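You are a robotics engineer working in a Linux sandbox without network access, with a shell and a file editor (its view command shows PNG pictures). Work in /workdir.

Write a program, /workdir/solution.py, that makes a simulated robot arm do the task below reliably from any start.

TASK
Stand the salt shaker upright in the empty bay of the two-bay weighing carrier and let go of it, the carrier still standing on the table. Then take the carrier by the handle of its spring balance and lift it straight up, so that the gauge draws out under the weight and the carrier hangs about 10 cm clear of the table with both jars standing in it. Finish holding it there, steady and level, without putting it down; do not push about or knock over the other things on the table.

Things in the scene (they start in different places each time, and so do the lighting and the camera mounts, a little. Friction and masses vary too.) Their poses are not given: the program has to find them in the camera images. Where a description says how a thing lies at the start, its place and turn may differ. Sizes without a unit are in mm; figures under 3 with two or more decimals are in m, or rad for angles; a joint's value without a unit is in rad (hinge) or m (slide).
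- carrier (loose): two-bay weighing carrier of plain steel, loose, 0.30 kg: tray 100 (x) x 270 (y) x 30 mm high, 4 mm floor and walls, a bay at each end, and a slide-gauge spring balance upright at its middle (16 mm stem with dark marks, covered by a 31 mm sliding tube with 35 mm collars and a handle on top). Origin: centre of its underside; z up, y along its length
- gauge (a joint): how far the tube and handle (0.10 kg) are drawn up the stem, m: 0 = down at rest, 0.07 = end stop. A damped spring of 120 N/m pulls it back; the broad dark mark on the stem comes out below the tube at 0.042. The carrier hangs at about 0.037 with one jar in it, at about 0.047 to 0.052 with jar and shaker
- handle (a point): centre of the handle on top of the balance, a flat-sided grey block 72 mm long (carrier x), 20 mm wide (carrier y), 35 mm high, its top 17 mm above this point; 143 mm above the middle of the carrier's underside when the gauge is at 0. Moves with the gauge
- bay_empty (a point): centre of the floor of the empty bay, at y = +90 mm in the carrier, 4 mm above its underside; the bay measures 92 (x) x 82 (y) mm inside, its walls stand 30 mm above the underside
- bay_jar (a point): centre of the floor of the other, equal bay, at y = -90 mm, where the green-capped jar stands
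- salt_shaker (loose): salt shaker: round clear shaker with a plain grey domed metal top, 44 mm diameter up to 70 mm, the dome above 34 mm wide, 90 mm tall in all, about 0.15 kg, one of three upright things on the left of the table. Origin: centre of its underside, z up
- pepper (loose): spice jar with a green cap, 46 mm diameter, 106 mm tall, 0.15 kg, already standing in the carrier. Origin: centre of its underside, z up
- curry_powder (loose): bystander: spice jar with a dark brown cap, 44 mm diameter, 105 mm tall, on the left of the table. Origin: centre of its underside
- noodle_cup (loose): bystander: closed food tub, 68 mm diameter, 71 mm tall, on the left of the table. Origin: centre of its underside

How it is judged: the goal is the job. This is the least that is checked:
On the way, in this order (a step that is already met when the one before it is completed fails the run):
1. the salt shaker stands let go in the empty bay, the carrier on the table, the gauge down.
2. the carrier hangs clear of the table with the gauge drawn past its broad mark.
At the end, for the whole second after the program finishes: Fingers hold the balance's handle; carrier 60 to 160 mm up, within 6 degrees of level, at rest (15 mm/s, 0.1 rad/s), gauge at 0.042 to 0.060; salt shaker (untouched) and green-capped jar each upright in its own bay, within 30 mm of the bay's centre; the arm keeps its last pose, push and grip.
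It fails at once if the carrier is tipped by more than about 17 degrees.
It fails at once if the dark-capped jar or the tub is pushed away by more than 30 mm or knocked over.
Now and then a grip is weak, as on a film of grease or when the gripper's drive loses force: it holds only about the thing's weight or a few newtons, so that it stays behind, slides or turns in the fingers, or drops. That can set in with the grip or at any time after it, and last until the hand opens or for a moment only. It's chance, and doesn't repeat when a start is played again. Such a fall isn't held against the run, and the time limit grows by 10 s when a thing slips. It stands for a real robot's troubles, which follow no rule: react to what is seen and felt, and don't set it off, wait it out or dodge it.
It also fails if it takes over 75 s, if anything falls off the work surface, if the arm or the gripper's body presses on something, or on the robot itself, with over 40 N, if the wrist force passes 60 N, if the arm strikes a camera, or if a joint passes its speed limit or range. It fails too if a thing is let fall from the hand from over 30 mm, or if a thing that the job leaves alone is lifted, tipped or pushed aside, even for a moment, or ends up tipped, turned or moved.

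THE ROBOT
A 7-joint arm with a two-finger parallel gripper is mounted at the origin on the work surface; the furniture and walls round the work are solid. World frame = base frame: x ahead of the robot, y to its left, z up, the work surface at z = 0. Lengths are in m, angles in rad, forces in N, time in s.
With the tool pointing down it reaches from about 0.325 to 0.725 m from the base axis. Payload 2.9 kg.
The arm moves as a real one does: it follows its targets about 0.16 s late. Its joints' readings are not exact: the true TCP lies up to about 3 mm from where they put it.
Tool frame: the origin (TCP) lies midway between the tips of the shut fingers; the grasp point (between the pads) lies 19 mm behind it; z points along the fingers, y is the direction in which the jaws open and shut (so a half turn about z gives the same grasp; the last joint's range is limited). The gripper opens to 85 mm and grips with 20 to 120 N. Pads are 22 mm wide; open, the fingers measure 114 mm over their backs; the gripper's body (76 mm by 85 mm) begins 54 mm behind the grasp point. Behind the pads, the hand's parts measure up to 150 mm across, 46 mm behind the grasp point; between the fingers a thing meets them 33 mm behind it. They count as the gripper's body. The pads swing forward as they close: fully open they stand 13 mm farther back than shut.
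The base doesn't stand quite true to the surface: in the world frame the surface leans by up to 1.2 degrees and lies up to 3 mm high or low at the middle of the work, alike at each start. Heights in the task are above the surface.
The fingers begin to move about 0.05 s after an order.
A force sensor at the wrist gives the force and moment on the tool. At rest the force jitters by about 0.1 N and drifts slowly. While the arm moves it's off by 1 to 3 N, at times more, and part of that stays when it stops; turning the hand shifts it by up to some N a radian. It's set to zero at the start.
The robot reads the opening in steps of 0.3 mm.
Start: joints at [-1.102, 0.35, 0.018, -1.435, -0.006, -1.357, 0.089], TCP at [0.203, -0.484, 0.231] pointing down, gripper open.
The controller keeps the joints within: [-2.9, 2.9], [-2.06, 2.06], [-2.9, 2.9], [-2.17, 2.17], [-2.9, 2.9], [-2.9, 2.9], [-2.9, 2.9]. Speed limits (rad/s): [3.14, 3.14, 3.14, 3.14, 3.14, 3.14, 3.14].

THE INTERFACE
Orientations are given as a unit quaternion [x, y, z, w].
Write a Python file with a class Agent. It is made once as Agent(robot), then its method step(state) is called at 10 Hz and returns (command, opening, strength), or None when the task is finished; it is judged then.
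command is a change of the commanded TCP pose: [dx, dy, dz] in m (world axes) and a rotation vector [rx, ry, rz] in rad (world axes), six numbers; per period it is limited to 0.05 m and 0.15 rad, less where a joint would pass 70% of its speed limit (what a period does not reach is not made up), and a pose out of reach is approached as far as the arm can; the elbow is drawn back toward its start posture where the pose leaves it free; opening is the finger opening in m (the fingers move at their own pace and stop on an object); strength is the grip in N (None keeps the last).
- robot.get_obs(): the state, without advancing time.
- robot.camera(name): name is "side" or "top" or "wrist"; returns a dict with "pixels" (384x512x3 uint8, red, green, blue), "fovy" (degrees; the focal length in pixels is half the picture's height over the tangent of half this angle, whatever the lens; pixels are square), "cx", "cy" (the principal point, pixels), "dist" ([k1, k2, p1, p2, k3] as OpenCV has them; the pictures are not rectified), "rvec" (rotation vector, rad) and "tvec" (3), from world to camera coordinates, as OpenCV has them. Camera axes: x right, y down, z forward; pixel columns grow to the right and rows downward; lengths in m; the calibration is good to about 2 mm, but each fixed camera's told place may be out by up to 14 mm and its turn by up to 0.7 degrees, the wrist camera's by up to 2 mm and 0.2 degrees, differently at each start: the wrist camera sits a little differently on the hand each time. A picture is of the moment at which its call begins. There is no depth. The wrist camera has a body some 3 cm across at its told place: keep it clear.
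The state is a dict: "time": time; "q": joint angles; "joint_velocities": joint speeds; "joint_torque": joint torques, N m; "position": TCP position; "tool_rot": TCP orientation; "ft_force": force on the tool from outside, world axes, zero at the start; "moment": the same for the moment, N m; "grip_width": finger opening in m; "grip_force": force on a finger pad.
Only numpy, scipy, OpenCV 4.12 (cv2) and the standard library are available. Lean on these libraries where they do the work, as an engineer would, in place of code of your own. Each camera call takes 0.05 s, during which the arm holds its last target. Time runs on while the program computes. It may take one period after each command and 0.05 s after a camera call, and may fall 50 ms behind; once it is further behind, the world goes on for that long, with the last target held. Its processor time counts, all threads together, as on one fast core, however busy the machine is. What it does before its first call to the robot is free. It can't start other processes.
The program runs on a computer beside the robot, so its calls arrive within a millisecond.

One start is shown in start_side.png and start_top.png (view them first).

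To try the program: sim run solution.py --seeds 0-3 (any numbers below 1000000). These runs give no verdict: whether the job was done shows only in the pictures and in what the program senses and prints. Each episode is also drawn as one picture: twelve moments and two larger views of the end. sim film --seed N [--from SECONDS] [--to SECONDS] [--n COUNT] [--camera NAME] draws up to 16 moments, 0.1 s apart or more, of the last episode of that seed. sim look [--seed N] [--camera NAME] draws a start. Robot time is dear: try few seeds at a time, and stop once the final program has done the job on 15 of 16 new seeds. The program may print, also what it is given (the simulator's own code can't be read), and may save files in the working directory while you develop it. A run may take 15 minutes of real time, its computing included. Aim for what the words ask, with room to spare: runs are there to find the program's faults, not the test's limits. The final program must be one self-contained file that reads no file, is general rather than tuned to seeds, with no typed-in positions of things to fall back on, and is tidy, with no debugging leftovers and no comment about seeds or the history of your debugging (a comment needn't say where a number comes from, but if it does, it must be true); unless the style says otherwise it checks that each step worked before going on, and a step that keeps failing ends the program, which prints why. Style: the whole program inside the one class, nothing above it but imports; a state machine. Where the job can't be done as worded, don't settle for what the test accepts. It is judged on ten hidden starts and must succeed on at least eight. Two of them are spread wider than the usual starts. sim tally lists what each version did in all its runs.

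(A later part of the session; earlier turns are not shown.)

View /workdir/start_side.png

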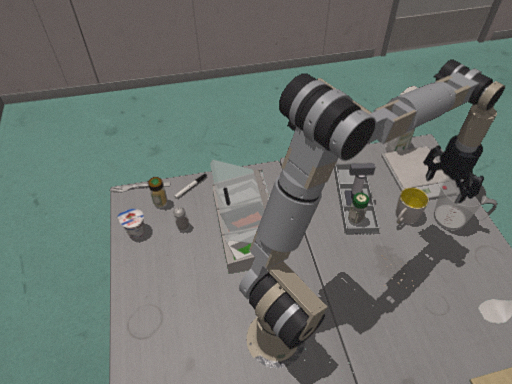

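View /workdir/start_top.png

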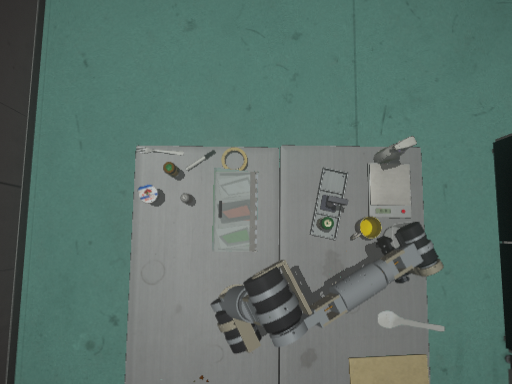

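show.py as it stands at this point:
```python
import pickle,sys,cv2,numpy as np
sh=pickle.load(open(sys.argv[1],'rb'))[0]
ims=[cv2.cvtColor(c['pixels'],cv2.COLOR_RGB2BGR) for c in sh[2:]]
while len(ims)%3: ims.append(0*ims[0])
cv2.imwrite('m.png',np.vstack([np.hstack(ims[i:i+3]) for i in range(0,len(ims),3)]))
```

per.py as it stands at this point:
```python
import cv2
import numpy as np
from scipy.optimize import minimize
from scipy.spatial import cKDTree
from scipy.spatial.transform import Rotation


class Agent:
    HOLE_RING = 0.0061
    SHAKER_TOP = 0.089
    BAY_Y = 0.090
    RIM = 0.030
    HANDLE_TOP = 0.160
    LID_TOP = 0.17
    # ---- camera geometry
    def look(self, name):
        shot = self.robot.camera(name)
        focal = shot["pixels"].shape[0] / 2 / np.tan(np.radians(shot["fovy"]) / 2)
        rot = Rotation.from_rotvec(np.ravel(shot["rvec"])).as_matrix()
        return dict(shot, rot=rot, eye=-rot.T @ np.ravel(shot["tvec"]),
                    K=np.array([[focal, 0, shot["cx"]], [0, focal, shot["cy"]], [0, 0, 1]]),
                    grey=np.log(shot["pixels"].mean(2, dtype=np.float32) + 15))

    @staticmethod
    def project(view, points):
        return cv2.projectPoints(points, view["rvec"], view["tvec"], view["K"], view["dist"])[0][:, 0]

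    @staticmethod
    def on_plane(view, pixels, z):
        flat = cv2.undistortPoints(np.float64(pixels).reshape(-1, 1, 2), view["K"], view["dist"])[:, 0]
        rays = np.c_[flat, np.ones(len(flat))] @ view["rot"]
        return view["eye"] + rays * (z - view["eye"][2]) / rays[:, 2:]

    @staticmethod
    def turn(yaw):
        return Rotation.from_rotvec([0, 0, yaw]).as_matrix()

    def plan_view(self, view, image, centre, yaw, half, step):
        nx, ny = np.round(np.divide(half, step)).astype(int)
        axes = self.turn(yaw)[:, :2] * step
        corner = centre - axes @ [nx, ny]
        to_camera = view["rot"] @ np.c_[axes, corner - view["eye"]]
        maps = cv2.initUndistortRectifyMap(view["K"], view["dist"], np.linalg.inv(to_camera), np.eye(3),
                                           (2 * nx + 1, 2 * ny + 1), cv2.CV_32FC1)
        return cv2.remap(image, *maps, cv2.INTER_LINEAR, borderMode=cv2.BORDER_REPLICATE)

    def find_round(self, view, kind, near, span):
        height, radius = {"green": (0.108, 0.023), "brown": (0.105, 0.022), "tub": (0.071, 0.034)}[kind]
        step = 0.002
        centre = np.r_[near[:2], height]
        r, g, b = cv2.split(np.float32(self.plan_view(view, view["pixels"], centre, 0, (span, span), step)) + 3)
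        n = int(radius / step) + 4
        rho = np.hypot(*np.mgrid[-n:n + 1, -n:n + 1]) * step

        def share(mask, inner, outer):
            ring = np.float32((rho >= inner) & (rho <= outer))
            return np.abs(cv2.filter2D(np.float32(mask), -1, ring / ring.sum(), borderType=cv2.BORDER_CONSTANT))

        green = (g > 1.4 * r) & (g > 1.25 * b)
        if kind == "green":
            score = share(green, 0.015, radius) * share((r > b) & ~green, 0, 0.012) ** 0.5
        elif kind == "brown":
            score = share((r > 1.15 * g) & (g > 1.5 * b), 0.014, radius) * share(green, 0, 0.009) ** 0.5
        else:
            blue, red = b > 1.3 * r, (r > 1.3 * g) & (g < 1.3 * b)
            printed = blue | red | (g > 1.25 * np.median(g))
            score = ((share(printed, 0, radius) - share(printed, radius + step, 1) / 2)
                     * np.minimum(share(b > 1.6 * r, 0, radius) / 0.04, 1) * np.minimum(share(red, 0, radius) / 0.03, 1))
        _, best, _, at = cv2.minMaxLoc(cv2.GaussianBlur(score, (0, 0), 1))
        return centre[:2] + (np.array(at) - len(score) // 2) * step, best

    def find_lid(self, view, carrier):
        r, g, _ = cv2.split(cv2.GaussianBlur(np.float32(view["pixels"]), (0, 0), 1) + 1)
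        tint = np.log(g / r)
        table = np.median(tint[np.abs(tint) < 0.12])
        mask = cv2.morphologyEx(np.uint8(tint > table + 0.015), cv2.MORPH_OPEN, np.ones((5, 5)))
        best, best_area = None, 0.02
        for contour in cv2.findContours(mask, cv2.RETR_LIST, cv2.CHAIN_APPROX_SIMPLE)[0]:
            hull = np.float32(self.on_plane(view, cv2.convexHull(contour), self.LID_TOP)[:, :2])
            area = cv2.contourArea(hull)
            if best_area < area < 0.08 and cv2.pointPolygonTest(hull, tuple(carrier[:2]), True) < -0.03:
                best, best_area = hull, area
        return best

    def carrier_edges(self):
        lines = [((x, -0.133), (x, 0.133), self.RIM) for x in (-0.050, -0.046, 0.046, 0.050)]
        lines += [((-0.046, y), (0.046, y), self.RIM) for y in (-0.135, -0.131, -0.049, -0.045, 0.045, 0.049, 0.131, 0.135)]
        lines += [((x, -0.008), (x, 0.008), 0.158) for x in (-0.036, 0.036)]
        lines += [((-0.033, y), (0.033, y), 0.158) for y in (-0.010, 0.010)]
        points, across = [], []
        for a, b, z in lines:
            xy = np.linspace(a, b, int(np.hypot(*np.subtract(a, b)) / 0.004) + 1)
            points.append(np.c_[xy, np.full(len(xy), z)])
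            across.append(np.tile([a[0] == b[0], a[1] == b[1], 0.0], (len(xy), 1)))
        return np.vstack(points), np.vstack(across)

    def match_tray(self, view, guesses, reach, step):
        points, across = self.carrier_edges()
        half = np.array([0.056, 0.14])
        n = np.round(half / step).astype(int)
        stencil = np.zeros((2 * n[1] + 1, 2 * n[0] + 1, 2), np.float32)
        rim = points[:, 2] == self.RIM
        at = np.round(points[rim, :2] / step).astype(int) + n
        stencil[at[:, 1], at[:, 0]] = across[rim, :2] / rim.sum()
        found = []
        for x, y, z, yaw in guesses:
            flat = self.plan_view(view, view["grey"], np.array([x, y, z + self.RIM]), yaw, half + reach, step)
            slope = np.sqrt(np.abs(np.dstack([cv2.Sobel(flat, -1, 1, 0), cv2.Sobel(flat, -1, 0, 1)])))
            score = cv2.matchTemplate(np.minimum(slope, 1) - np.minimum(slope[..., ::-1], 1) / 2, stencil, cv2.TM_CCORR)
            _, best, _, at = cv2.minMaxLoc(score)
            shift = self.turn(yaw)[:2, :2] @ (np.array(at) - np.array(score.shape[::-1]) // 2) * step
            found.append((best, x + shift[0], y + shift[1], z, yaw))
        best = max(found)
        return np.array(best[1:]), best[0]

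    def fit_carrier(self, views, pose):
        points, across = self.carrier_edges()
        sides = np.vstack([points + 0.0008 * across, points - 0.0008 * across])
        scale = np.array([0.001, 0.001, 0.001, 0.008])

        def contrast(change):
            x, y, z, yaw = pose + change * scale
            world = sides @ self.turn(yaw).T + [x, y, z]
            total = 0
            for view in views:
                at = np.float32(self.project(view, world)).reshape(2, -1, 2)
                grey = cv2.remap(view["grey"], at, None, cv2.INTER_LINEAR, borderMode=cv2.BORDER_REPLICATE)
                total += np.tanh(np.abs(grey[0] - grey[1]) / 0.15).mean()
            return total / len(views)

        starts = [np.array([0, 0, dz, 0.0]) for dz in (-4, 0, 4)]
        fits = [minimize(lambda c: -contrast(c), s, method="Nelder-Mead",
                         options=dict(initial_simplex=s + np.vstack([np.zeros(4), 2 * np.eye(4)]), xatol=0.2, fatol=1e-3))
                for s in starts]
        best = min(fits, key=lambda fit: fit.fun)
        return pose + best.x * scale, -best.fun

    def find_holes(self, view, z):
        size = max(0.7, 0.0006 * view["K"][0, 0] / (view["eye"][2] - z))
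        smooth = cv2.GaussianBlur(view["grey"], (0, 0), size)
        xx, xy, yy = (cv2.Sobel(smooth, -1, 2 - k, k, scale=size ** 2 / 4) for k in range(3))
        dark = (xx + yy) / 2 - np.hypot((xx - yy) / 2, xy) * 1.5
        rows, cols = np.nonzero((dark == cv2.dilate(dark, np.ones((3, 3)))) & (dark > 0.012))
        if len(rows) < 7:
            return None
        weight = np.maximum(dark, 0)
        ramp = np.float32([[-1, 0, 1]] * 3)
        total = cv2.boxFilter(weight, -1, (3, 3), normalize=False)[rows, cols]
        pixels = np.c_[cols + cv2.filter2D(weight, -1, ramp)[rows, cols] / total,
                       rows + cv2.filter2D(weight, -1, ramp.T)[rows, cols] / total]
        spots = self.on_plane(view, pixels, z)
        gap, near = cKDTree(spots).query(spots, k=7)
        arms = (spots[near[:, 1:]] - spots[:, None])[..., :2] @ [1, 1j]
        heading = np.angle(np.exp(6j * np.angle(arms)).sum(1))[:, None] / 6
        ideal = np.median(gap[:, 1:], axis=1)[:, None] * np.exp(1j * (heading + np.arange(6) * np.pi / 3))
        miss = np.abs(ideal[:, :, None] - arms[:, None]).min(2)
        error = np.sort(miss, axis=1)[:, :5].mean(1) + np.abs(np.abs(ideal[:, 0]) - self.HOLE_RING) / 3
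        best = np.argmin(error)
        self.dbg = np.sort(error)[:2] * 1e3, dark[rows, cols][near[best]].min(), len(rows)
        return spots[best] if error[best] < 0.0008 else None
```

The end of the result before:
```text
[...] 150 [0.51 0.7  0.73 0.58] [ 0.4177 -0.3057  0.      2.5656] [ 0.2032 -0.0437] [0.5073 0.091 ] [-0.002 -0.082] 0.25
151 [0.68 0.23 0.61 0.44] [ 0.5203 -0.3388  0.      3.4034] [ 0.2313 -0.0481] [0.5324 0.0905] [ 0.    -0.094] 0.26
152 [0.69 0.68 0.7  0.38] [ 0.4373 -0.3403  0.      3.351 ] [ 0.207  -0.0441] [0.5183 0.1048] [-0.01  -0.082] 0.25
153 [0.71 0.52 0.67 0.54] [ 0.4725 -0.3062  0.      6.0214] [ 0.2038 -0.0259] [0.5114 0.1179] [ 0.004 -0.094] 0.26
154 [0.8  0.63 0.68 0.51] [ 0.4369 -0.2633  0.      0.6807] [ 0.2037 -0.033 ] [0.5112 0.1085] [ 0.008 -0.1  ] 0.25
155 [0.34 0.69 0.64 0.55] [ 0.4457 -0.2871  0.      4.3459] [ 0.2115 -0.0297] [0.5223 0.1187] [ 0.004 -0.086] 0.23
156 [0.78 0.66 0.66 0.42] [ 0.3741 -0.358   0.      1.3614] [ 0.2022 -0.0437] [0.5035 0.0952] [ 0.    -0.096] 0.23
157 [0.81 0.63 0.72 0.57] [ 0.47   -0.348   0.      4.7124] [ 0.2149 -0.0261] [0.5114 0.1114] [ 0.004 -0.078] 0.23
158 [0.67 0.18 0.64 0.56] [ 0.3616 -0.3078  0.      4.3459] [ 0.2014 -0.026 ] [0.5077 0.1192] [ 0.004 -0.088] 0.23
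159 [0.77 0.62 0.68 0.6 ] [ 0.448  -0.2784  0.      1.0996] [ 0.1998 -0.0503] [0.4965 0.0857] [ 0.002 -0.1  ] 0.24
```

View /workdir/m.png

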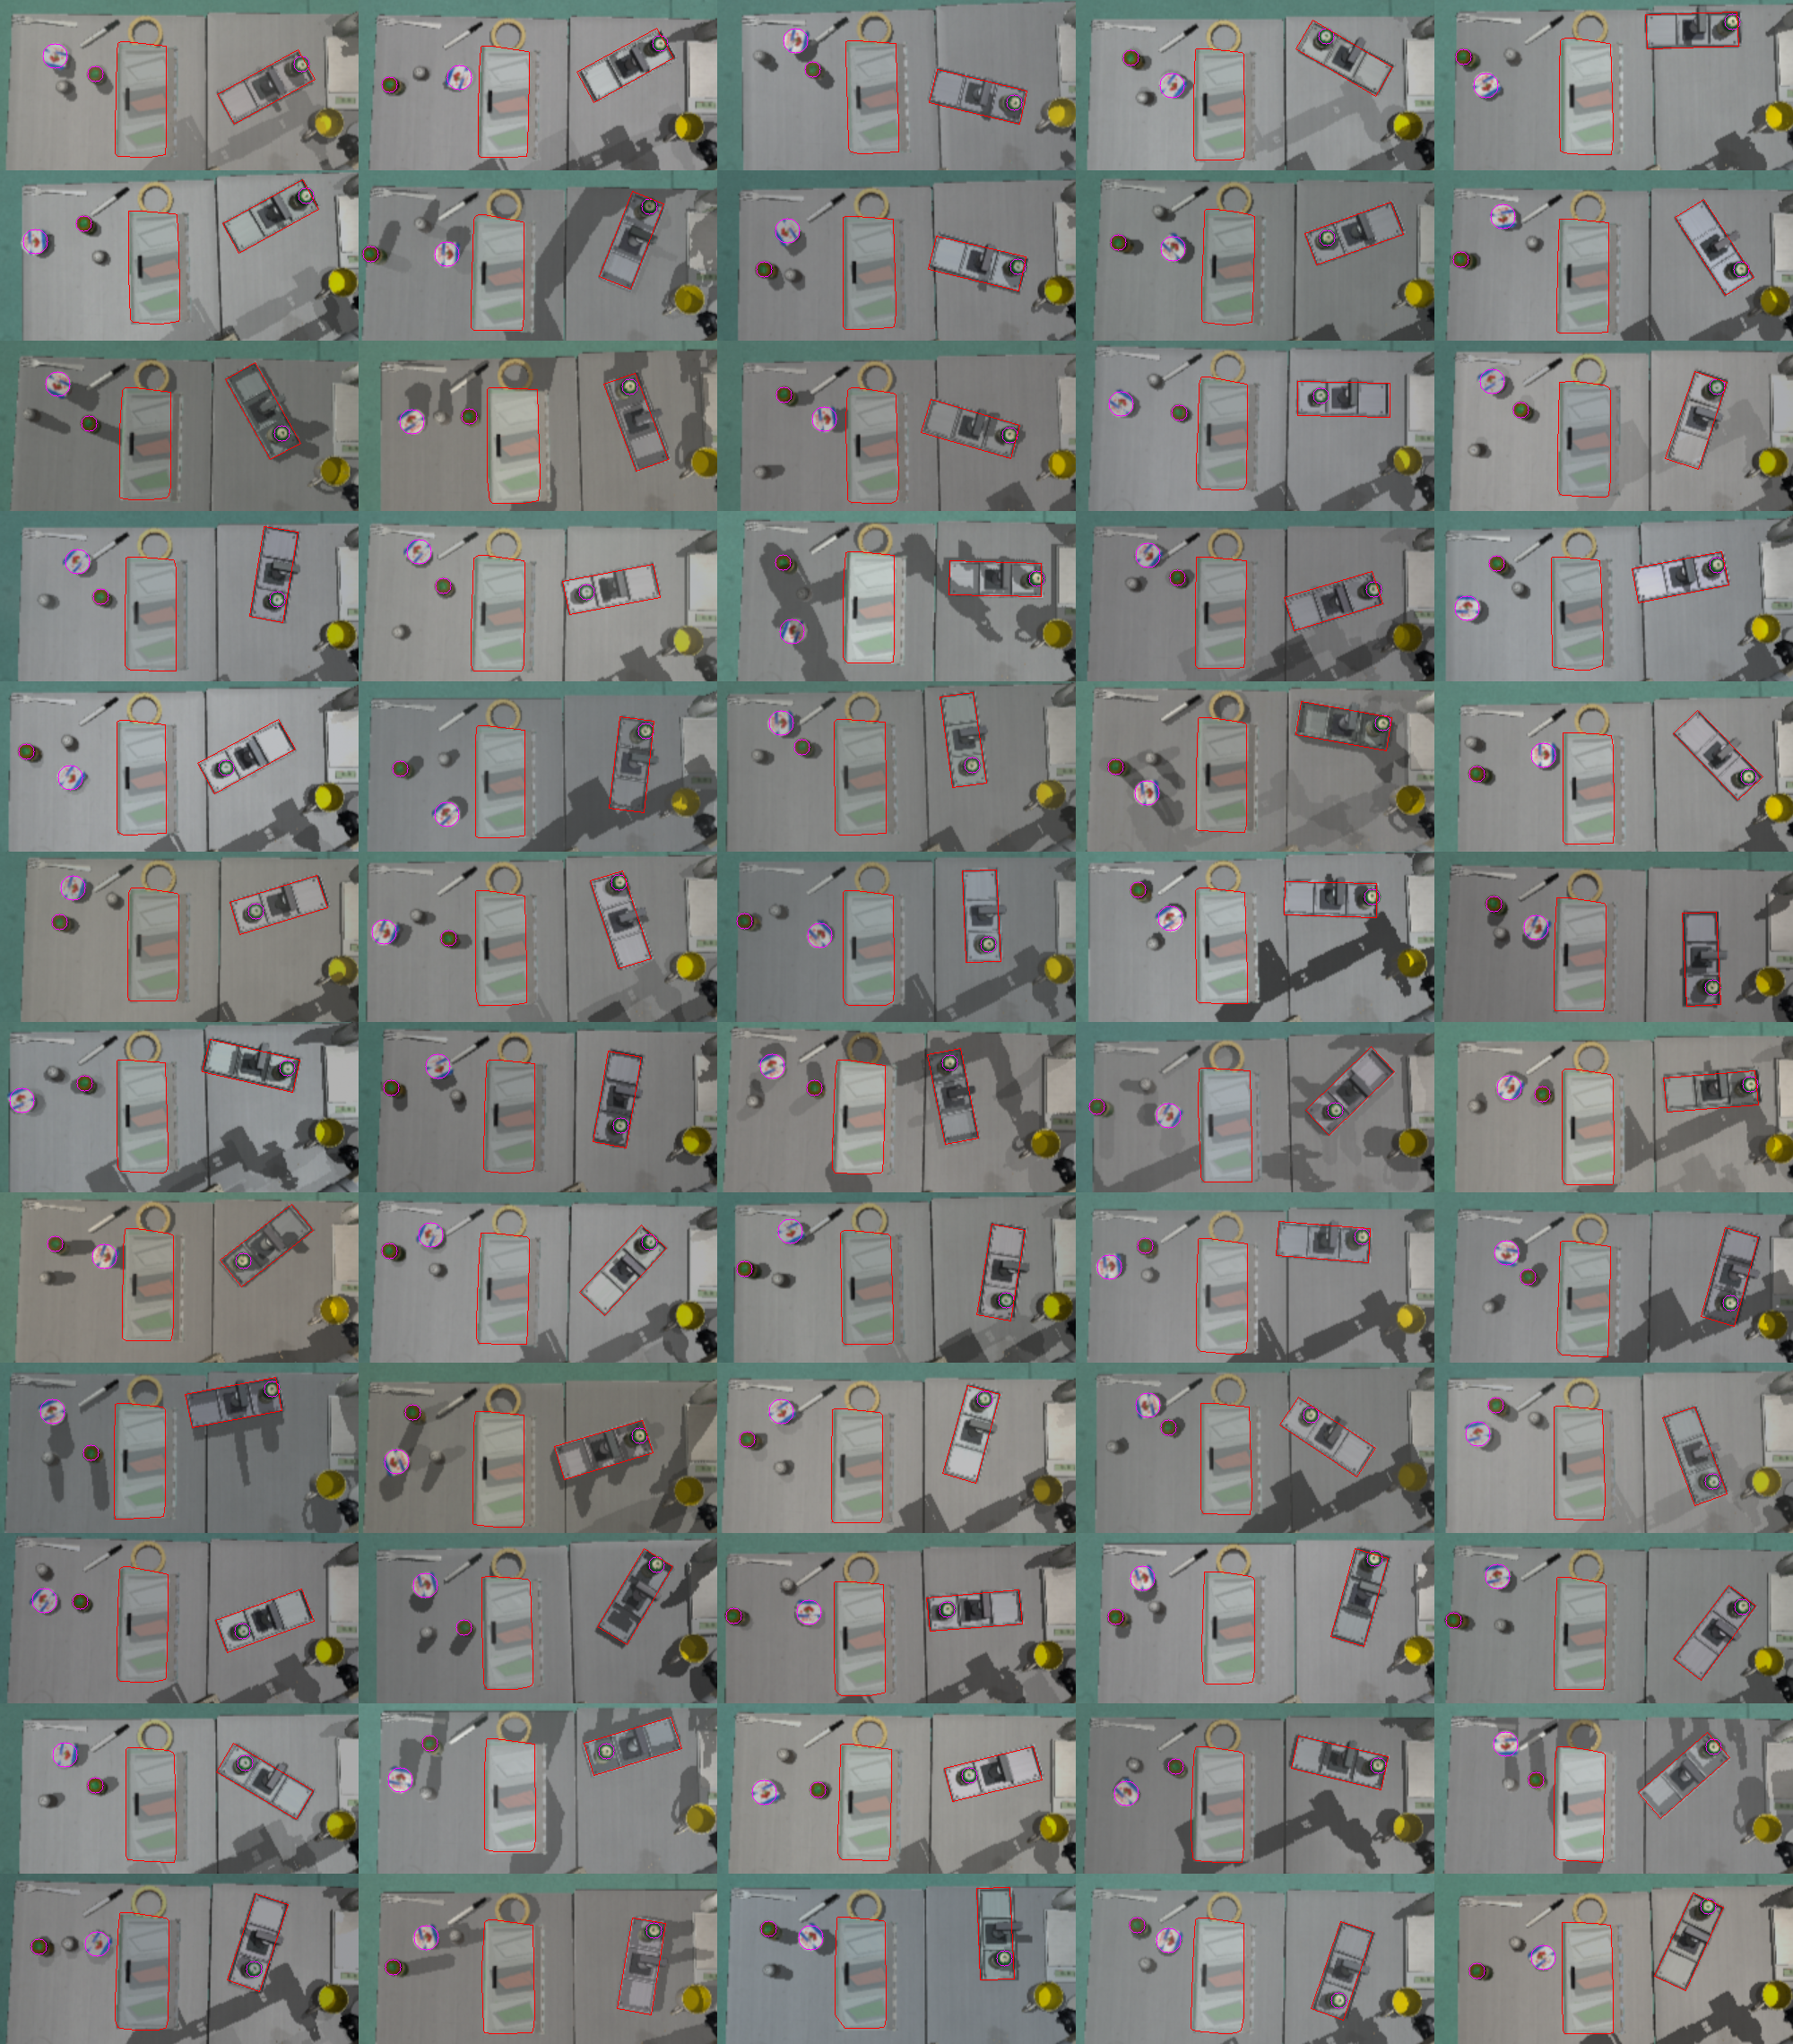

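```bash
cd /workdir; python3 - <<'E'
s=open('per.py').read()
head,rest=s.split("    # ---- camera geometry\n")
rest=rest.replace('''        return dict(shot, rot=rot,''','''        pixels = np.float32(shot["pixels"]) + 3
        return dict(shot, colour=pixels / self.white, rot=rot,''')
rest=rest.replace('np.float32(self.plan_view(view, view["pixels"], centre, 0, (span, span), step)) + 3','self.plan_view(view, view["colour"], centre, 0, (span, span), step)')
rest=rest.replace("        self.dbg = np.sort(error)[:2] * 1e3, dark[rows, cols][near[best]].min(), len(rows)\n","")
rest=rest.replace("table + 0.015), cv2.MORPH_OPEN, np.ones((5, 5)))","table + 0.015), cv2.MORPH_OPEN, np.ones((5, 5)))\n        mask = cv2.erode(mask, np.ones((3, 3)))")
main='''
    GRIP_HEIGHT = 0.046
    CRUISE = 0.255

    def __init__(self, robot):
        self.robot = robot
        self.state = robot.get_obs()
        self.opening, self.strength = 0.085, 40.0
        self.white = np.ones(3, np.float32)
        heading = Rotation.from_quat(self.state["tool_rot"]).apply([1, 0, 0])
        self.aim = self.polar(self.state["position"], np.arctan2(heading[1], heading[0]))
        self.running = self.survey()

    def step(self, state):
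        self.state = state
        while True:
            try:
                return next(self.running), self.opening, self.strength
            except StopIteration as end:
                print(round(state["time"], 1), "->", end.value)
                if end.value is None:
                    return None
                self.running = getattr(self, end.value)()

    def survey(self):
        view = self.look("top")
        rgb = view["colour"].reshape(-1, 3)
        plain = (np.ptp(rgb, axis=1) < 0.2 * rgb.max(1)) & (rgb.min(1) > 80)
        self.white = np.median(rgb[plain] / rgb[plain, 1:2], axis=0)
        view = self.look("top")
        cap, _ = self.find_round(view, "green", (0.4, 0), 0.6)
        self.others = {kind: self.find_round(view, kind, (0.4, 0.3), 0.35)[0] for kind in ("brown", "tub")}
        guesses = [(*(cap + self.turn(yaw)[:2, 1] * self.BAY_Y), 0, yaw) for yaw in np.radians(np.arange(0, 360, 3))]
        self.carrier, _ = self.match_tray(view, guesses, 0.018, 0.002)
        self.lid = self.find_lid(view, self.carrier)
        yield from self.wait(1)
        return "measure_carrier"

    def measure_carrier(self):
        yaw = self.handle_yaw()
        yield from self.travel(np.r_[self.carrier[:2], 0.27], yaw)
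        yield from self.wait(4)
        first = self.look("wrist")
        pose, s = self.match_tray(first, self.carrier + np.outer(np.linspace(-0.12, 0.12, 13), [0, 0, 0, 1]), 0.04, 0.0015)
        pose, s1 = self.fit_carrier([first], pose)
        print("top", self.carrier, "first", pose, s, s1)
        self.carrier = pose
        yield from self.move(np.r_[pose[:2], 0.20] - self.turn(yaw)[:, 0] * 0.04, yaw)
        yield from self.wait(4)
        second = self.look("wrist")
        self.carrier, s = self.fit_carrier([first, second], pose)
        print("second", self.fit_carrier([second], pose), "both", self.carrier, s)
        return "find_shaker"

    def find_shaker(self):
        middle = np.mean(list(self.others.values()), axis=0)
        views = []
        for offset in [(0, 0), (-0.11, 0), (0, 0.12), (0, -0.12), (0.1, 0)]:
            yield from self.travel(np.r_[middle + offset + (-0.02, -0.01), 0.27], 0.9)
            yield from self.wait(3)
            views.append(self.look("wrist"))
            spot = self.find_holes(views[-1], self.SHAKER_TOP)
            print("spot", spot)
            if spot is not None:
                break
        else:
            return None
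        self.rays = [(views[-1]["eye"], spot)]
        yield from self.move(np.r_[spot[:2] + (0, -0.02), 0.25], 1.3)
        yield from self.wait(3)
        views.append(self.look("wrist"))
        spot2 = self.find_holes(views[-1], self.SHAKER_TOP)
        if spot2 is not None:
            self.rays.append((views[-1]["eye"], spot2))
        self.shaker = self.meet(self.rays, self.SHAKER_TOP)
        shifts = {}
        for kind, place in self.others.items():
            seen, score = max((self.find_round(view, kind, place, 0.075) for view in views), key=lambda f: f[1])
            print(kind, place, seen, score)
            if score > 0.55:
                shifts[kind] = seen - place
        shift = np.mean(list(shifts.values()), axis=0) if shifts else 0
        self.others = {kind: place + shifts.get(kind, shift) for kind, place in self.others.items()}
        self.lid = self.lid + shift
        print("shaker", spot2, self.shaker, "lid", self.lid.min(0), self.lid.max(0))
        return "grasp_shaker"

    def grasp_shaker(self):
        self.opening = 0.062
        base = self.shaker - [0, 0, self.SHAKER_TOP]
        yaw, room = self.best_yaw(base + [0, 0, self.GRIP_HEIGHT], 1.3)
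        print("yaw", yaw, room)
        yield from self.travel(base + [0, 0, 0.13], yaw, 0.22)
        yield from self.settle()
        view = self.look("wrist")
        spot = self.find_holes(view, self.shaker[2])
        top = self.meet(self.rays + [(view["eye"], spot)], self.SHAKER_TOP)
        self.shaker = self.meet([(view["eye"], spot)], top[2])
        print("near", spot, top, self.shaker)
        base = self.shaker - [0, 0, self.SHAKER_TOP]
        yield from self.move(base + [0, 0, self.GRIP_HEIGHT], yaw, pace=0.1)
        yield from self.settle()
        self.look("wrist")
        yield from self.close(40)
        self.hang = self.state["position"][2] - base[2]
        self.look("wrist")
        print("width", self.state["grip_width"], self.state["grip_force"], self.state["ft_force"], self.hang)
        return "carry"

    def carry(self):
        bay = self.in_carrier([0, self.BAY_Y, 0.004])
        yaw, room = self.best_yaw(bay + [0, 0, self.hang], self.aim[3], self.carrier[:2])
        print("yaw", yaw, room)

        def watch():
            self.look("wrist")

        yield from self.travel(bay + [0, 0, self.hang + 0.012], yaw, watch=watch)
        yield from self.settle()
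        rest = self.state["ft_force"].copy()
        for _ in range(25):
            yield self.toward(self.aim - [0, 0, 0.001, 0, 0])
            print(round((self.state["position"][2] - bay[2] - self.hang) * 1e3, 1), (self.state["ft_force"] - rest).round(1), end=";")
            if self.state["ft_force"][2] - rest[2] > 1.5:
                break
        yield self.toward(self.aim + [0, 0, 0.0015, 0, 0])
        for _ in range(3):
            yield from self.wait(1)
            print((self.state["ft_force"] - rest).round(1))
        self.opening = 0.062
        yield from self.wait(5)
        return "grasp_handle"

    def grasp_handle(self):
        yaw = self.handle_yaw()
        yield from self.travel(self.in_carrier([0, 0, 0.20]), yaw, 0.21)
        yield from self.settle()
        view = self.look("wrist")
        spot = self.find_holes(view, self.carrier[2] + 0.004 + self.SHAKER_TOP)
        pose, s = self.fit_carrier([view], self.carrier)
        print("refit", pose, s, "shaker", None if spot is None else self.turn(pose[3]).T @ (spot - pose[:3]))
        self.carrier = pose
        self.opening = 0.05
        yield from self.move(self.in_carrier([0, 0, 0.131]), self.handle_yaw(), pace=0.1)
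        yield from self.settle()
        self.look("wrist")
        yield from self.close(80)
        print("width", self.state["grip_width"], self.state["grip_force"], self.state["ft_force"])
        return "lift"

    def lift(self):
        def watch():
            self.look("wrist")

        yield from self.move(self.position() + [0, 0, 0.15], self.aim[3], pace=0.08, watch=watch)
        for _ in range(10):
            yield from self.wait(1)
            watch()
        self.look("side")
        self.look("top")
        print("force", self.state["ft_force"], self.state["moment"], self.state["grip_width"])

    # ---- planning
    def in_carrier(self, point):
        return self.carrier[:3] + self.turn(self.carrier[3]) @ point

    def handle_yaw(self):
        bearing = np.arctan2(self.carrier[1], self.carrier[0])
        return bearing + (self.carrier[3] - bearing + np.pi / 2) % np.pi - np.pi / 2

    def obstacles(self):
        columns = [(*self.others["brown"], 0.022, 0.105), (*self.others["tub"], 0.036, 0.071)]
        columns += [(*self.in_carrier([x, 0, 0])[:2], 0.011, self.HANDLE_TOP) for x in np.linspace(-0.028, 0.028, 7)]
        columns += [(*self.carrier[:2], 0.018, 0.126), (*self.in_carrier([0, -self.BAY_Y, 0])[:2], 0.035, 0.11)]
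        for a, b in zip(self.lid, np.roll(self.lid, 1, axis=0)):
            columns += [(*p, 0, self.LID_TOP + 0.01) for p in np.linspace(a, b, int(np.linalg.norm(a - b) / 0.012) + 2)]
        return np.array(columns)

    def hand_points(self):
        finger, knuckle = self.opening / 2 + 0.015, 0.075 - (0.085 - self.opening) / 4
        rims = [(0.011, finger, 0), (0.014, finger, 0.03), (0.018, (finger + knuckle) / 2, 0.042),
                (0.02, knuckle, 0.055), (0.02, knuckle, 0.085), (0.038, 0.043, 0.073), (0.038, 0.043, 0.15)]
        points = [(i * x, j * y, -back) for x, y, back in rims for i in (-1, 0, 1) for j in (-1, -0.5, 0, 0.5, 1)
                  if abs(j) == 1 or (abs(i) == 1 and back > 0.05)]
        points += [np.array([0.074, -0.026, -0.143]) + 0.017 * np.array([i, j, 1]) for i in (-1, 0, 1) for j in (-1, 0, 1)]
        return np.array(points)

    def best_yaw(self, place, preferred, home=None):
        columns = self.obstacles()
        columns = columns[np.linalg.norm(columns[:, :2] - place[:2], axis=1) < 0.2]
        hand = self.hand_points()
        options = []
        for yaw in np.arctan2(place[1], place[0]) + np.radians(np.arange(-145, 146, 5)):
            points = place + self.attitude(yaw, 0).apply(hand)
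            side = np.linalg.norm(points[:, None, :2] - columns[:, :2], axis=2) - columns[:, 2]
            above = points[:, 2:] - columns[:, 3]
            room = np.min(np.where(above > 0, np.hypot(np.maximum(side, 0), above), side), initial=0.03)
            worth = room - 0.002 * abs(yaw - preferred)
            if home is not None:
                worth -= 0.3 * max(np.linalg.norm(points[:, :2] - home, axis=1).max() - 0.15, 0)
            options.append((worth, yaw, room))
        return max(options)[1:]

    @staticmethod
    def meet(rays, height):
        rows, values = [[0, 0, 0.02]], [0.02 * height]
        for eye, point in rays:
            along = (point - eye) / np.linalg.norm(point - eye)
            across = np.eye(3) - np.outer(along, along)
            rows, values = np.vstack([rows, across]), np.r_[values, across @ eye]
        return np.linalg.lstsq(rows, values, rcond=None)[0]

    # ---- motion
    @staticmethod
    def polar(place, yaw, pitch=0.0):
        return np.array([np.hypot(place[0], place[1]), np.arctan2(place[1], place[0]), place[2], yaw, pitch])

    @staticmethod
    def attitude(yaw, pitch):
        return Rotation.from_euler("ZYX", [yaw, pitch, np.pi])

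    def position(self):
        reach, bearing, height = self.aim[:3]
        return np.array([reach * np.cos(bearing), reach * np.sin(bearing), height])

    def toward(self, aim):
        place, attitude = self.position(), self.attitude(*self.aim[3:])
        self.aim = aim
        return np.r_[self.position() - place, (self.attitude(*aim[3:]) * attitude.inv()).as_rotvec()]

    def follow(self, waypoints, pace, watch):
        changes = np.diff([self.aim, *waypoints], axis=0)
        changes = changes[np.abs(changes).max(1) > 1e-4]
        if not len(changes):
            return None
        lengths = np.linalg.norm(changes[:, :3] * [1, self.aim[0], 1], axis=1)
        turns = np.abs(changes[:, 3:]).max(1)
        spans = np.max([1.875 * lengths / pace, 1.875 * turns / 1.35, 0.4 + 1.6 * np.sqrt(lengths)], axis=0)
        starts = np.r_[0, np.cumsum(spans[:-1] - 0.3)]
        origin = self.aim
        for time in np.arange(0.1, starts[-1] + spans[-1] + 0.1, 0.1):
            u = np.clip((time - starts) / spans, 0, 1)
            yield self.toward(origin + (u ** 3 * (10 - 15 * u + 6 * u ** 2)) @ changes)
            trouble = watch and watch()
            if trouble:
                return trouble

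    def move(self, place, yaw, pitch=0.0, pace=0.45, watch=None):
        return (yield from self.follow([self.polar(place, yaw, pitch)], pace, watch))

    def travel(self, place, yaw, height=CRUISE, watch=None):
        goal = self.polar(place, yaw)
        up, over = self.aim.copy(), goal.copy()
        up[2], over[2] = max(up[2], height), max(over[2], height)
        return (yield from self.follow([up, over, goal], 0.45, watch))

    def wait(self, periods):
        for _ in range(periods):
            yield np.zeros(6)

    def settle(self):
        yield from self.wait(4)
        for _ in range(3):
            error = self.position() - self.state["position"]
            twist = (self.attitude(*self.aim[3:]) * Rotation.from_quat(self.state["tool_rot"]).inv()).as_rotvec()
            print("  settle", (error * 1e3).round(1), twist.round(3))
            if np.linalg.norm(error) < 0.0012 and np.linalg.norm(twist) < 0.01:
                return
            yield np.r_[error, twist] * 0.7
            yield from self.wait(3)

    def close(self, strength):
        self.opening, self.strength = 0.0, strength
        yield from self.wait(2)
        for _ in range(15):
            width = self.state["grip_width"]
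            yield from self.wait(1)
            if abs(width - self.state["grip_width"]) < 0.0004:
                break
        yield from self.wait(1)

    # ---- camera geometry
'''
open('solution.py','w').write(head+main+rest)
E
cat > dbg_tail.py <<'E'

import pickle as _pk
np.set_printoptions(precision=4, suppress=True, linewidth=150)
_Base = Agent
class _Rec:
    def __init__(s, r, a): s.r, s.a = r, a
    def get_obs(s): return s.r.get_obs()
    def camera(s, n):
        c = s.r.camera(n); s.a._shots.append(dict(c, name=n, st=s.a.state, phase=getattr(s.a.running,'__name__',''))); return c
class Agent(_Base):
    def __init__(s, robot):
        s._shots, s._log = [], []
        super().__init__(_Rec(robot, s))
    def _save(s):
        k = '%05d' % (int(abs(s._shots[0]['tvec'][0]) * 1e8) % 100000)
        _pk.dump((s._shots, s._log), open(f'/workdir/d/r{k}.pkl', 'wb')); print('saved', k)
    def step(s, st):
        s._log.append(dict(st, phase=getattr(s.running,'__name__','')))
        try: out = super().step(st)
        except Exception:
            s._save(); raise
        if out is None: s._save()
        return out
E
cat solution.py dbg_tail.py > dbg.py; sim run dbg.py --seeds 2,107
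```

```text
seed 2: ran (37.46 s, 0.31 s of it while the program computed)
  peaks (forces smoothed over 0.04 s; joint_speed as a share of its limit): {'wrist_N': 15.07, 'joint_speed': 0.4}
  printed:
    0.4 -> measure_carrier
    top [ 0.5025 -0.3239  0.      6.1261] first [ 0.4997 -0.3306  0.0013  6.0949] 0.6007209420204163 0.6906821727752686
    second (array([ 0.4983, -0.3309,  0.0002,  6.0966]), np.float64(0.7273424863815308)) both [ 0.4982 -0.3304  0.0021  6.0933] 0.7033587694168091
    4.0 -> find_shaker
    spot [0.4237 0.1508 0.089 ]
    brown [0.434 0.346] [0.422 0.342] 0.7503013014793396
    tub [0.368 0.204] [0.358 0.202] 0.8658765554428101
    shaker [0.4262 0.151  0.089 ] [0.425  0.1509 0.0888] lid [ 0.2112 -0.0402] [0.507  0.0874]
    9.3 -> grasp_shaker
    yaw 1.8246567552874526 0.01664126942986724
      settle [ 0.2  0.1 -2.8] [ 0.002  0.    -0.003]
      settle [ 0.6  0.1 -0.4] [ 0.    -0.001 -0.   ]
    near [0.4262 0.1494 0.0888] [0.4252 0.151  0.0907] [0.4258 0.15   0.0907]
      settle [ 0.4 -0.4 -0.7] [-0.001 -0.001  0.   ]
    width 0.033561 38.85514040943235 [0.6151 0.5439 5.9864] 0.046705547932677116
    14.1 -> carry
    yaw 1.6552275139102497 0.03
      settle [ 0.1 -1.2  0.1] [-0.002 -0.001  0.001]
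    11.3 [ 0.2 -0.  -0. ];10.7 [ 0.  -0.  -0.1];9.9 [ 0.  -0.   0.1];9.2 [ 0.  -0.2  0.3];8.5 [-0.2 -0.2 -0. ];7.8 [ 0.1  0.1 -0.1];7.1 [-0.1 -0.1  0. ];6.4 [-0.1 -0.1  0. ];5.7 [-0.1 -0.1  0. ];5.1 [-0.2 -0.2 -0. ];4.5 [-0.1 -0.   0.1];3.9 [ 0.1 -0.1  0. ];3.3 [ 0.1 -0.1  0.1];2.1 [-0.   0.   0.2];0.4 [-0.1 -0.5 -0. ];-1.0 [ 0.2 -0.3  0.2];-1.6 [-0.8  1.2  7. ];[-2.2  1.6 12.1]
    [-2.9  1.9 14.1]
    [-3.3  2.1 15.9]
    22.0 -> grasp_handle
      settle [ 0.  -0.9  1.8] [-0.002 -0.003  0.   ]
      settle [-0.1 -0.3 -1.9] [0.001 0.003 0.   ]
      settle [-0.  -0.1 -0.9] [ 0.001  0.001 -0.   ]
    refit [ 0.4979 -0.3307 -0.0006  6.0915] 0.7469907402992249 shaker [0.0048 0.091  0.0958]
      settle [ 0.  -0.1 -0.1] [ 0.  0. -0.]
    width 0.018711000000000002 79.72789764404297 [-0.2579 -0.9     3.9295]
    29.2 -> lift
    force [ 0.352  -0.0542 -7.1221] [0.0311 0.0356 0.0147] 0.018711000000000002
    36.0 -> None
    saved 81429
seed 107: ran (36.74 s, 0.39 s of it while the program computed)
  peaks (forces smoothed over 0.04 s; joint_speed as a share of its limit): {'wrist_N': 9.21, 'joint_speed': 0.36}
  printed:
    0.4 -> measure_carrier
    top [ 0.3785 -0.2951  0.      5.969 ] first [ 0.3926 -0.2887 -0.0019  5.97  ] 0.7080743908882141 0.8196176290512085
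    second (array([ 0.3919, -0.2899, -0.0011,  5.9716]), np.float64(0.8403915166854858)) both [ 0.3919 -0.2901 -0.0018  5.9719] 0.7877447605133057
    3.8 -> find_shaker
    spot [0.3581 0.2507 0.089 ]
    brown [0.372 0.298] [0.374 0.32 ] 0.779111921787262
    tub [0.482 0.242] [0.48  0.262] 0.7976710200309753
    shaker [0.3579 0.2506 0.089 ] [0.3579 0.2504 0.0881] lid [ 0.2143 -0.0343] [0.4998 0.0939]
    8.2 -> grasp_shaker
    yaw 1.221407105479907 0.0177451933041868
      settle [-0.3  0.5 -2.7] [ 0.003  0.001 -0.004]
      settle [1.4 0.5 0.2] [ 0.001 -0.003  0.   ]
      settle [-0.6 -0.9 -0.8] [-0.002  0.001  0.001]
    near [0.3588 0.2484 0.0881] [0.3585 0.2512 0.0929] [0.3588 0.2505 0.0929]
      settle [ 0.  -0.2 -0.2] [-0.001  0.     0.   ]
    width 0.033858 38.80176543578273 [0.821  0.9408 6.3368] 0.04623807206314447
    13.6 -> carry
    yaw 1.5536734602027251 0.03
      settle [-0.3 -1.   0.5] [-0.003 -0.001  0.001]
    10.9 [-0.4 -0.  -0.1];10.3 [-0.5 -0.  -0.1];9.6 [-0.2 -0.1 -0.1];8.9 [-0.2 -0.  -0.3];8.2 [-0.3 -0.1 -0. ];7.5 [-0.6 -0.   0. ];6.8 [-0.3 -0.   0.1];6.1 [-0.3  0.1  0.2];5.6 [-0.3  0.2  2.6];[-1.8  1.2 10.6]
    [-0.9  0.8  9. ]
    [-0.8  0.6  8.5]
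    21.3 -> grasp_handle
      settle [-0.4 -0.7  1.8] [-0.001 -0.003  0.   ]
      settle [-0.1 -0.1 -1.4] [0.001 0.003 0.   ]
      settle [-0.  -0.  -0.8] [ 0.001  0.002 -0.   ]
    refit [ 0.3922 -0.2901 -0.0007  5.9698] 0.8435015678405762 shaker [0.0048 0.0898 0.0919]
      settle [-0.  -0.1 -0.2] [0.    0.001 0.   ]
    width 0.019008 79.41301703453064 [-0.4411  0.9766  5.4963]
    28.4 -> lift
    force [ 0.6459  0.4914 -6.8698] [ 0.023   0.0331 -0.018 ] 0.019008
    35.2 -> None
    saved 99532
seed 2 drawn, picture: /workdir/pics/film_6_2.png
seed 107 drawn, picture: /workdir/pics/film_6_107.png
2 run
```

View /workdir/pics/film_6_107.png

```bash
cd /workdir; cat > show.py <<'E'
import pickle,sys,cv2,numpy as np
sh=pickle.load(open(f'd/r{sys.argv[1]}.pkl','rb'))[0]
if len(sys.argv)<3:
    for i,c in enumerate(sh): print(i,c['name'],c['phase'],round(c['st']['time'],1),end='; ')
    sys.exit()
ims=[]
for i in eval(sys.argv[2]):
    c=sh[i]; im=cv2.cvtColor(c['pixels'],cv2.COLOR_RGB2BGR); cv2.putText(im,f"{i} {c['phase']} {c['st']['time']:.1f}",(5,15),0,.5,(0,255,255)); ims.append(im)
while len(ims)%3: ims.append(0*ims[0])
cv2.imwrite('m.png',np.vstack([np.hstack(ims[i:i+3]) for i in range(0,len(ims),3)]))
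E
python3 show.py 99532; python3 show.py 99532 "[2,3,6,7,8,20,38,-40,-38,-25,-3,-2]"
```

View /workdir/m.png

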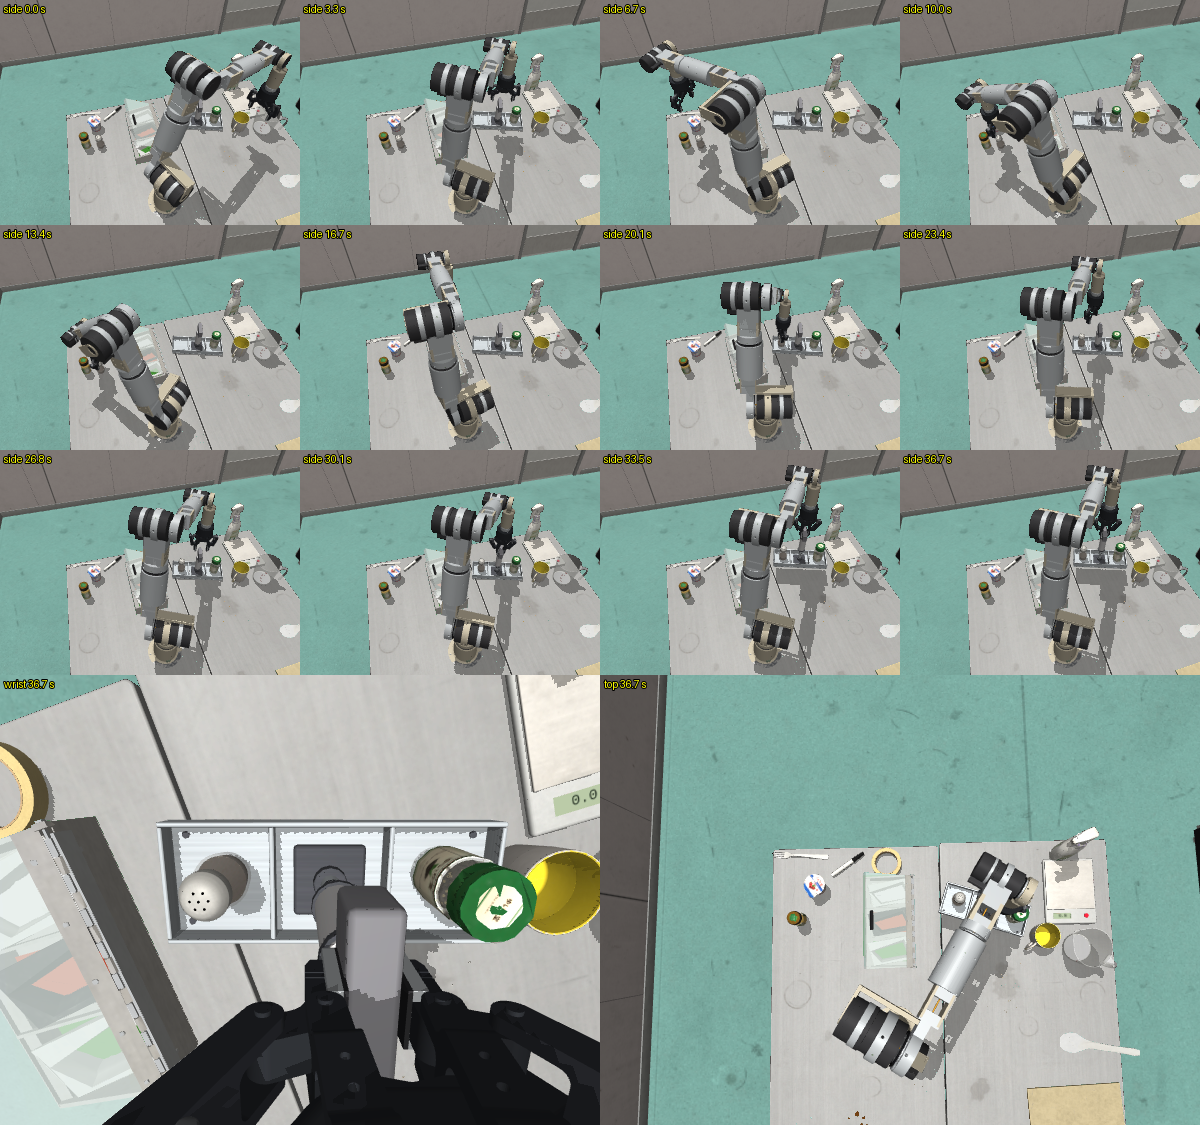

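```text
0 top survey 0.0; 1 top survey 0.0; 2 wrist measure_carrier 2.4; 3 wrist measure_carrier 3.8; 4 wrist find_shaker 7.0; 5 wrist find_shaker 8.2; 6 wrist grasp_shaker 11.1; 7 wrist grasp_shaker 13.1; 8 wrist grasp_shaker 13.6; 9 wrist carry 13.8; 10 wrist carry 13.9; 11 wrist carry 14.1; 12 wrist carry 14.2; 13 wrist carry 14.4; 14 wrist carry 14.5; 15 wrist carry 14.7; 16 wrist carry 14.8; 17 wrist carry 15.0; 18 wrist carry 15.1; 19 wrist carry 15.3; 20 wrist carry 15.4; 21 wrist carry 15.6; 22 wrist carry 15.7; 23 wrist carry 15.9; 24 wrist carry 16.0; 25 wrist carry 16.2; 26 wrist carry 16.3; 27 wrist carry 16.5; 28 wrist carry 16.6; 29 wrist carry 16.8; 30 wrist carry 16.9; 31 wrist carry 17.1; 32 wrist carry 17.2; 33 wrist carry 17.4; 34 wrist carry 17.5; 35 wrist carry 17.7; 36 wrist carry 17.8; 37 wrist carry 18.0; 38 wrist carry 18.1; 39 wrist carry 18.3; 40 wrist carry 18.4; 41 wrist carry 18.6; 42 wrist carry 18.7; 43 wrist carry 18.9; 44 wrist carry 19.0; 45 wrist grasp_handle 26.1; 46 wrist grasp_handle 27.8; 47 wrist lift 28.5; 48 wrist lift 28.6; 49 wrist lift 28.8; 50 wrist lift 28.9; 51 wrist lift 29.1; 52 wrist lift 29.2; 53 wrist lift 29.4; 54 wrist lift 29.5; 55 wrist lift 29.7; 56 wrist lift 29.8; 57 wrist lift 30.0; 58 wrist lift 30.1; 59 wrist lift 30.3; 60 wrist lift 30.4; 61 wrist lift 30.6; 62 wrist lift 30.7; 63 wrist lift 30.9; 64 wrist lift 31.0; 65 wrist lift 31.2; 66 wrist lift 31.3; 67 wrist lift 31.5; 68 wrist lift 31.6; 69 wrist lift 31.8; 70 wrist lift 31.9; 71 wrist lift 32.1; 72 wrist lift 32.2; 73 wrist lift 32.4; 74 wrist lift 32.5; 75 wrist lift 32.7; 76 wrist lift 32.8; 77 wrist lift 33.0; 78 wrist lift 33.1; 79 wrist lift 33.3; 80 wrist lift 33.4; 81 wrist lift 33.6; 82 wrist lift 33.7; 83 wrist lift 33.9; 84 wrist lift 34.0; 85 wrist lift 34.2; 86 wrist lift 34.3; 87 wrist lift 34.5; 88 wrist lift 34.6; 89 wrist lift 34.8; 90 wrist lift 34.9; 91 wrist lift 35.1; 92 wrist lift 35.2; 93 side lift 35.2; 94 top lift 35.2;
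```

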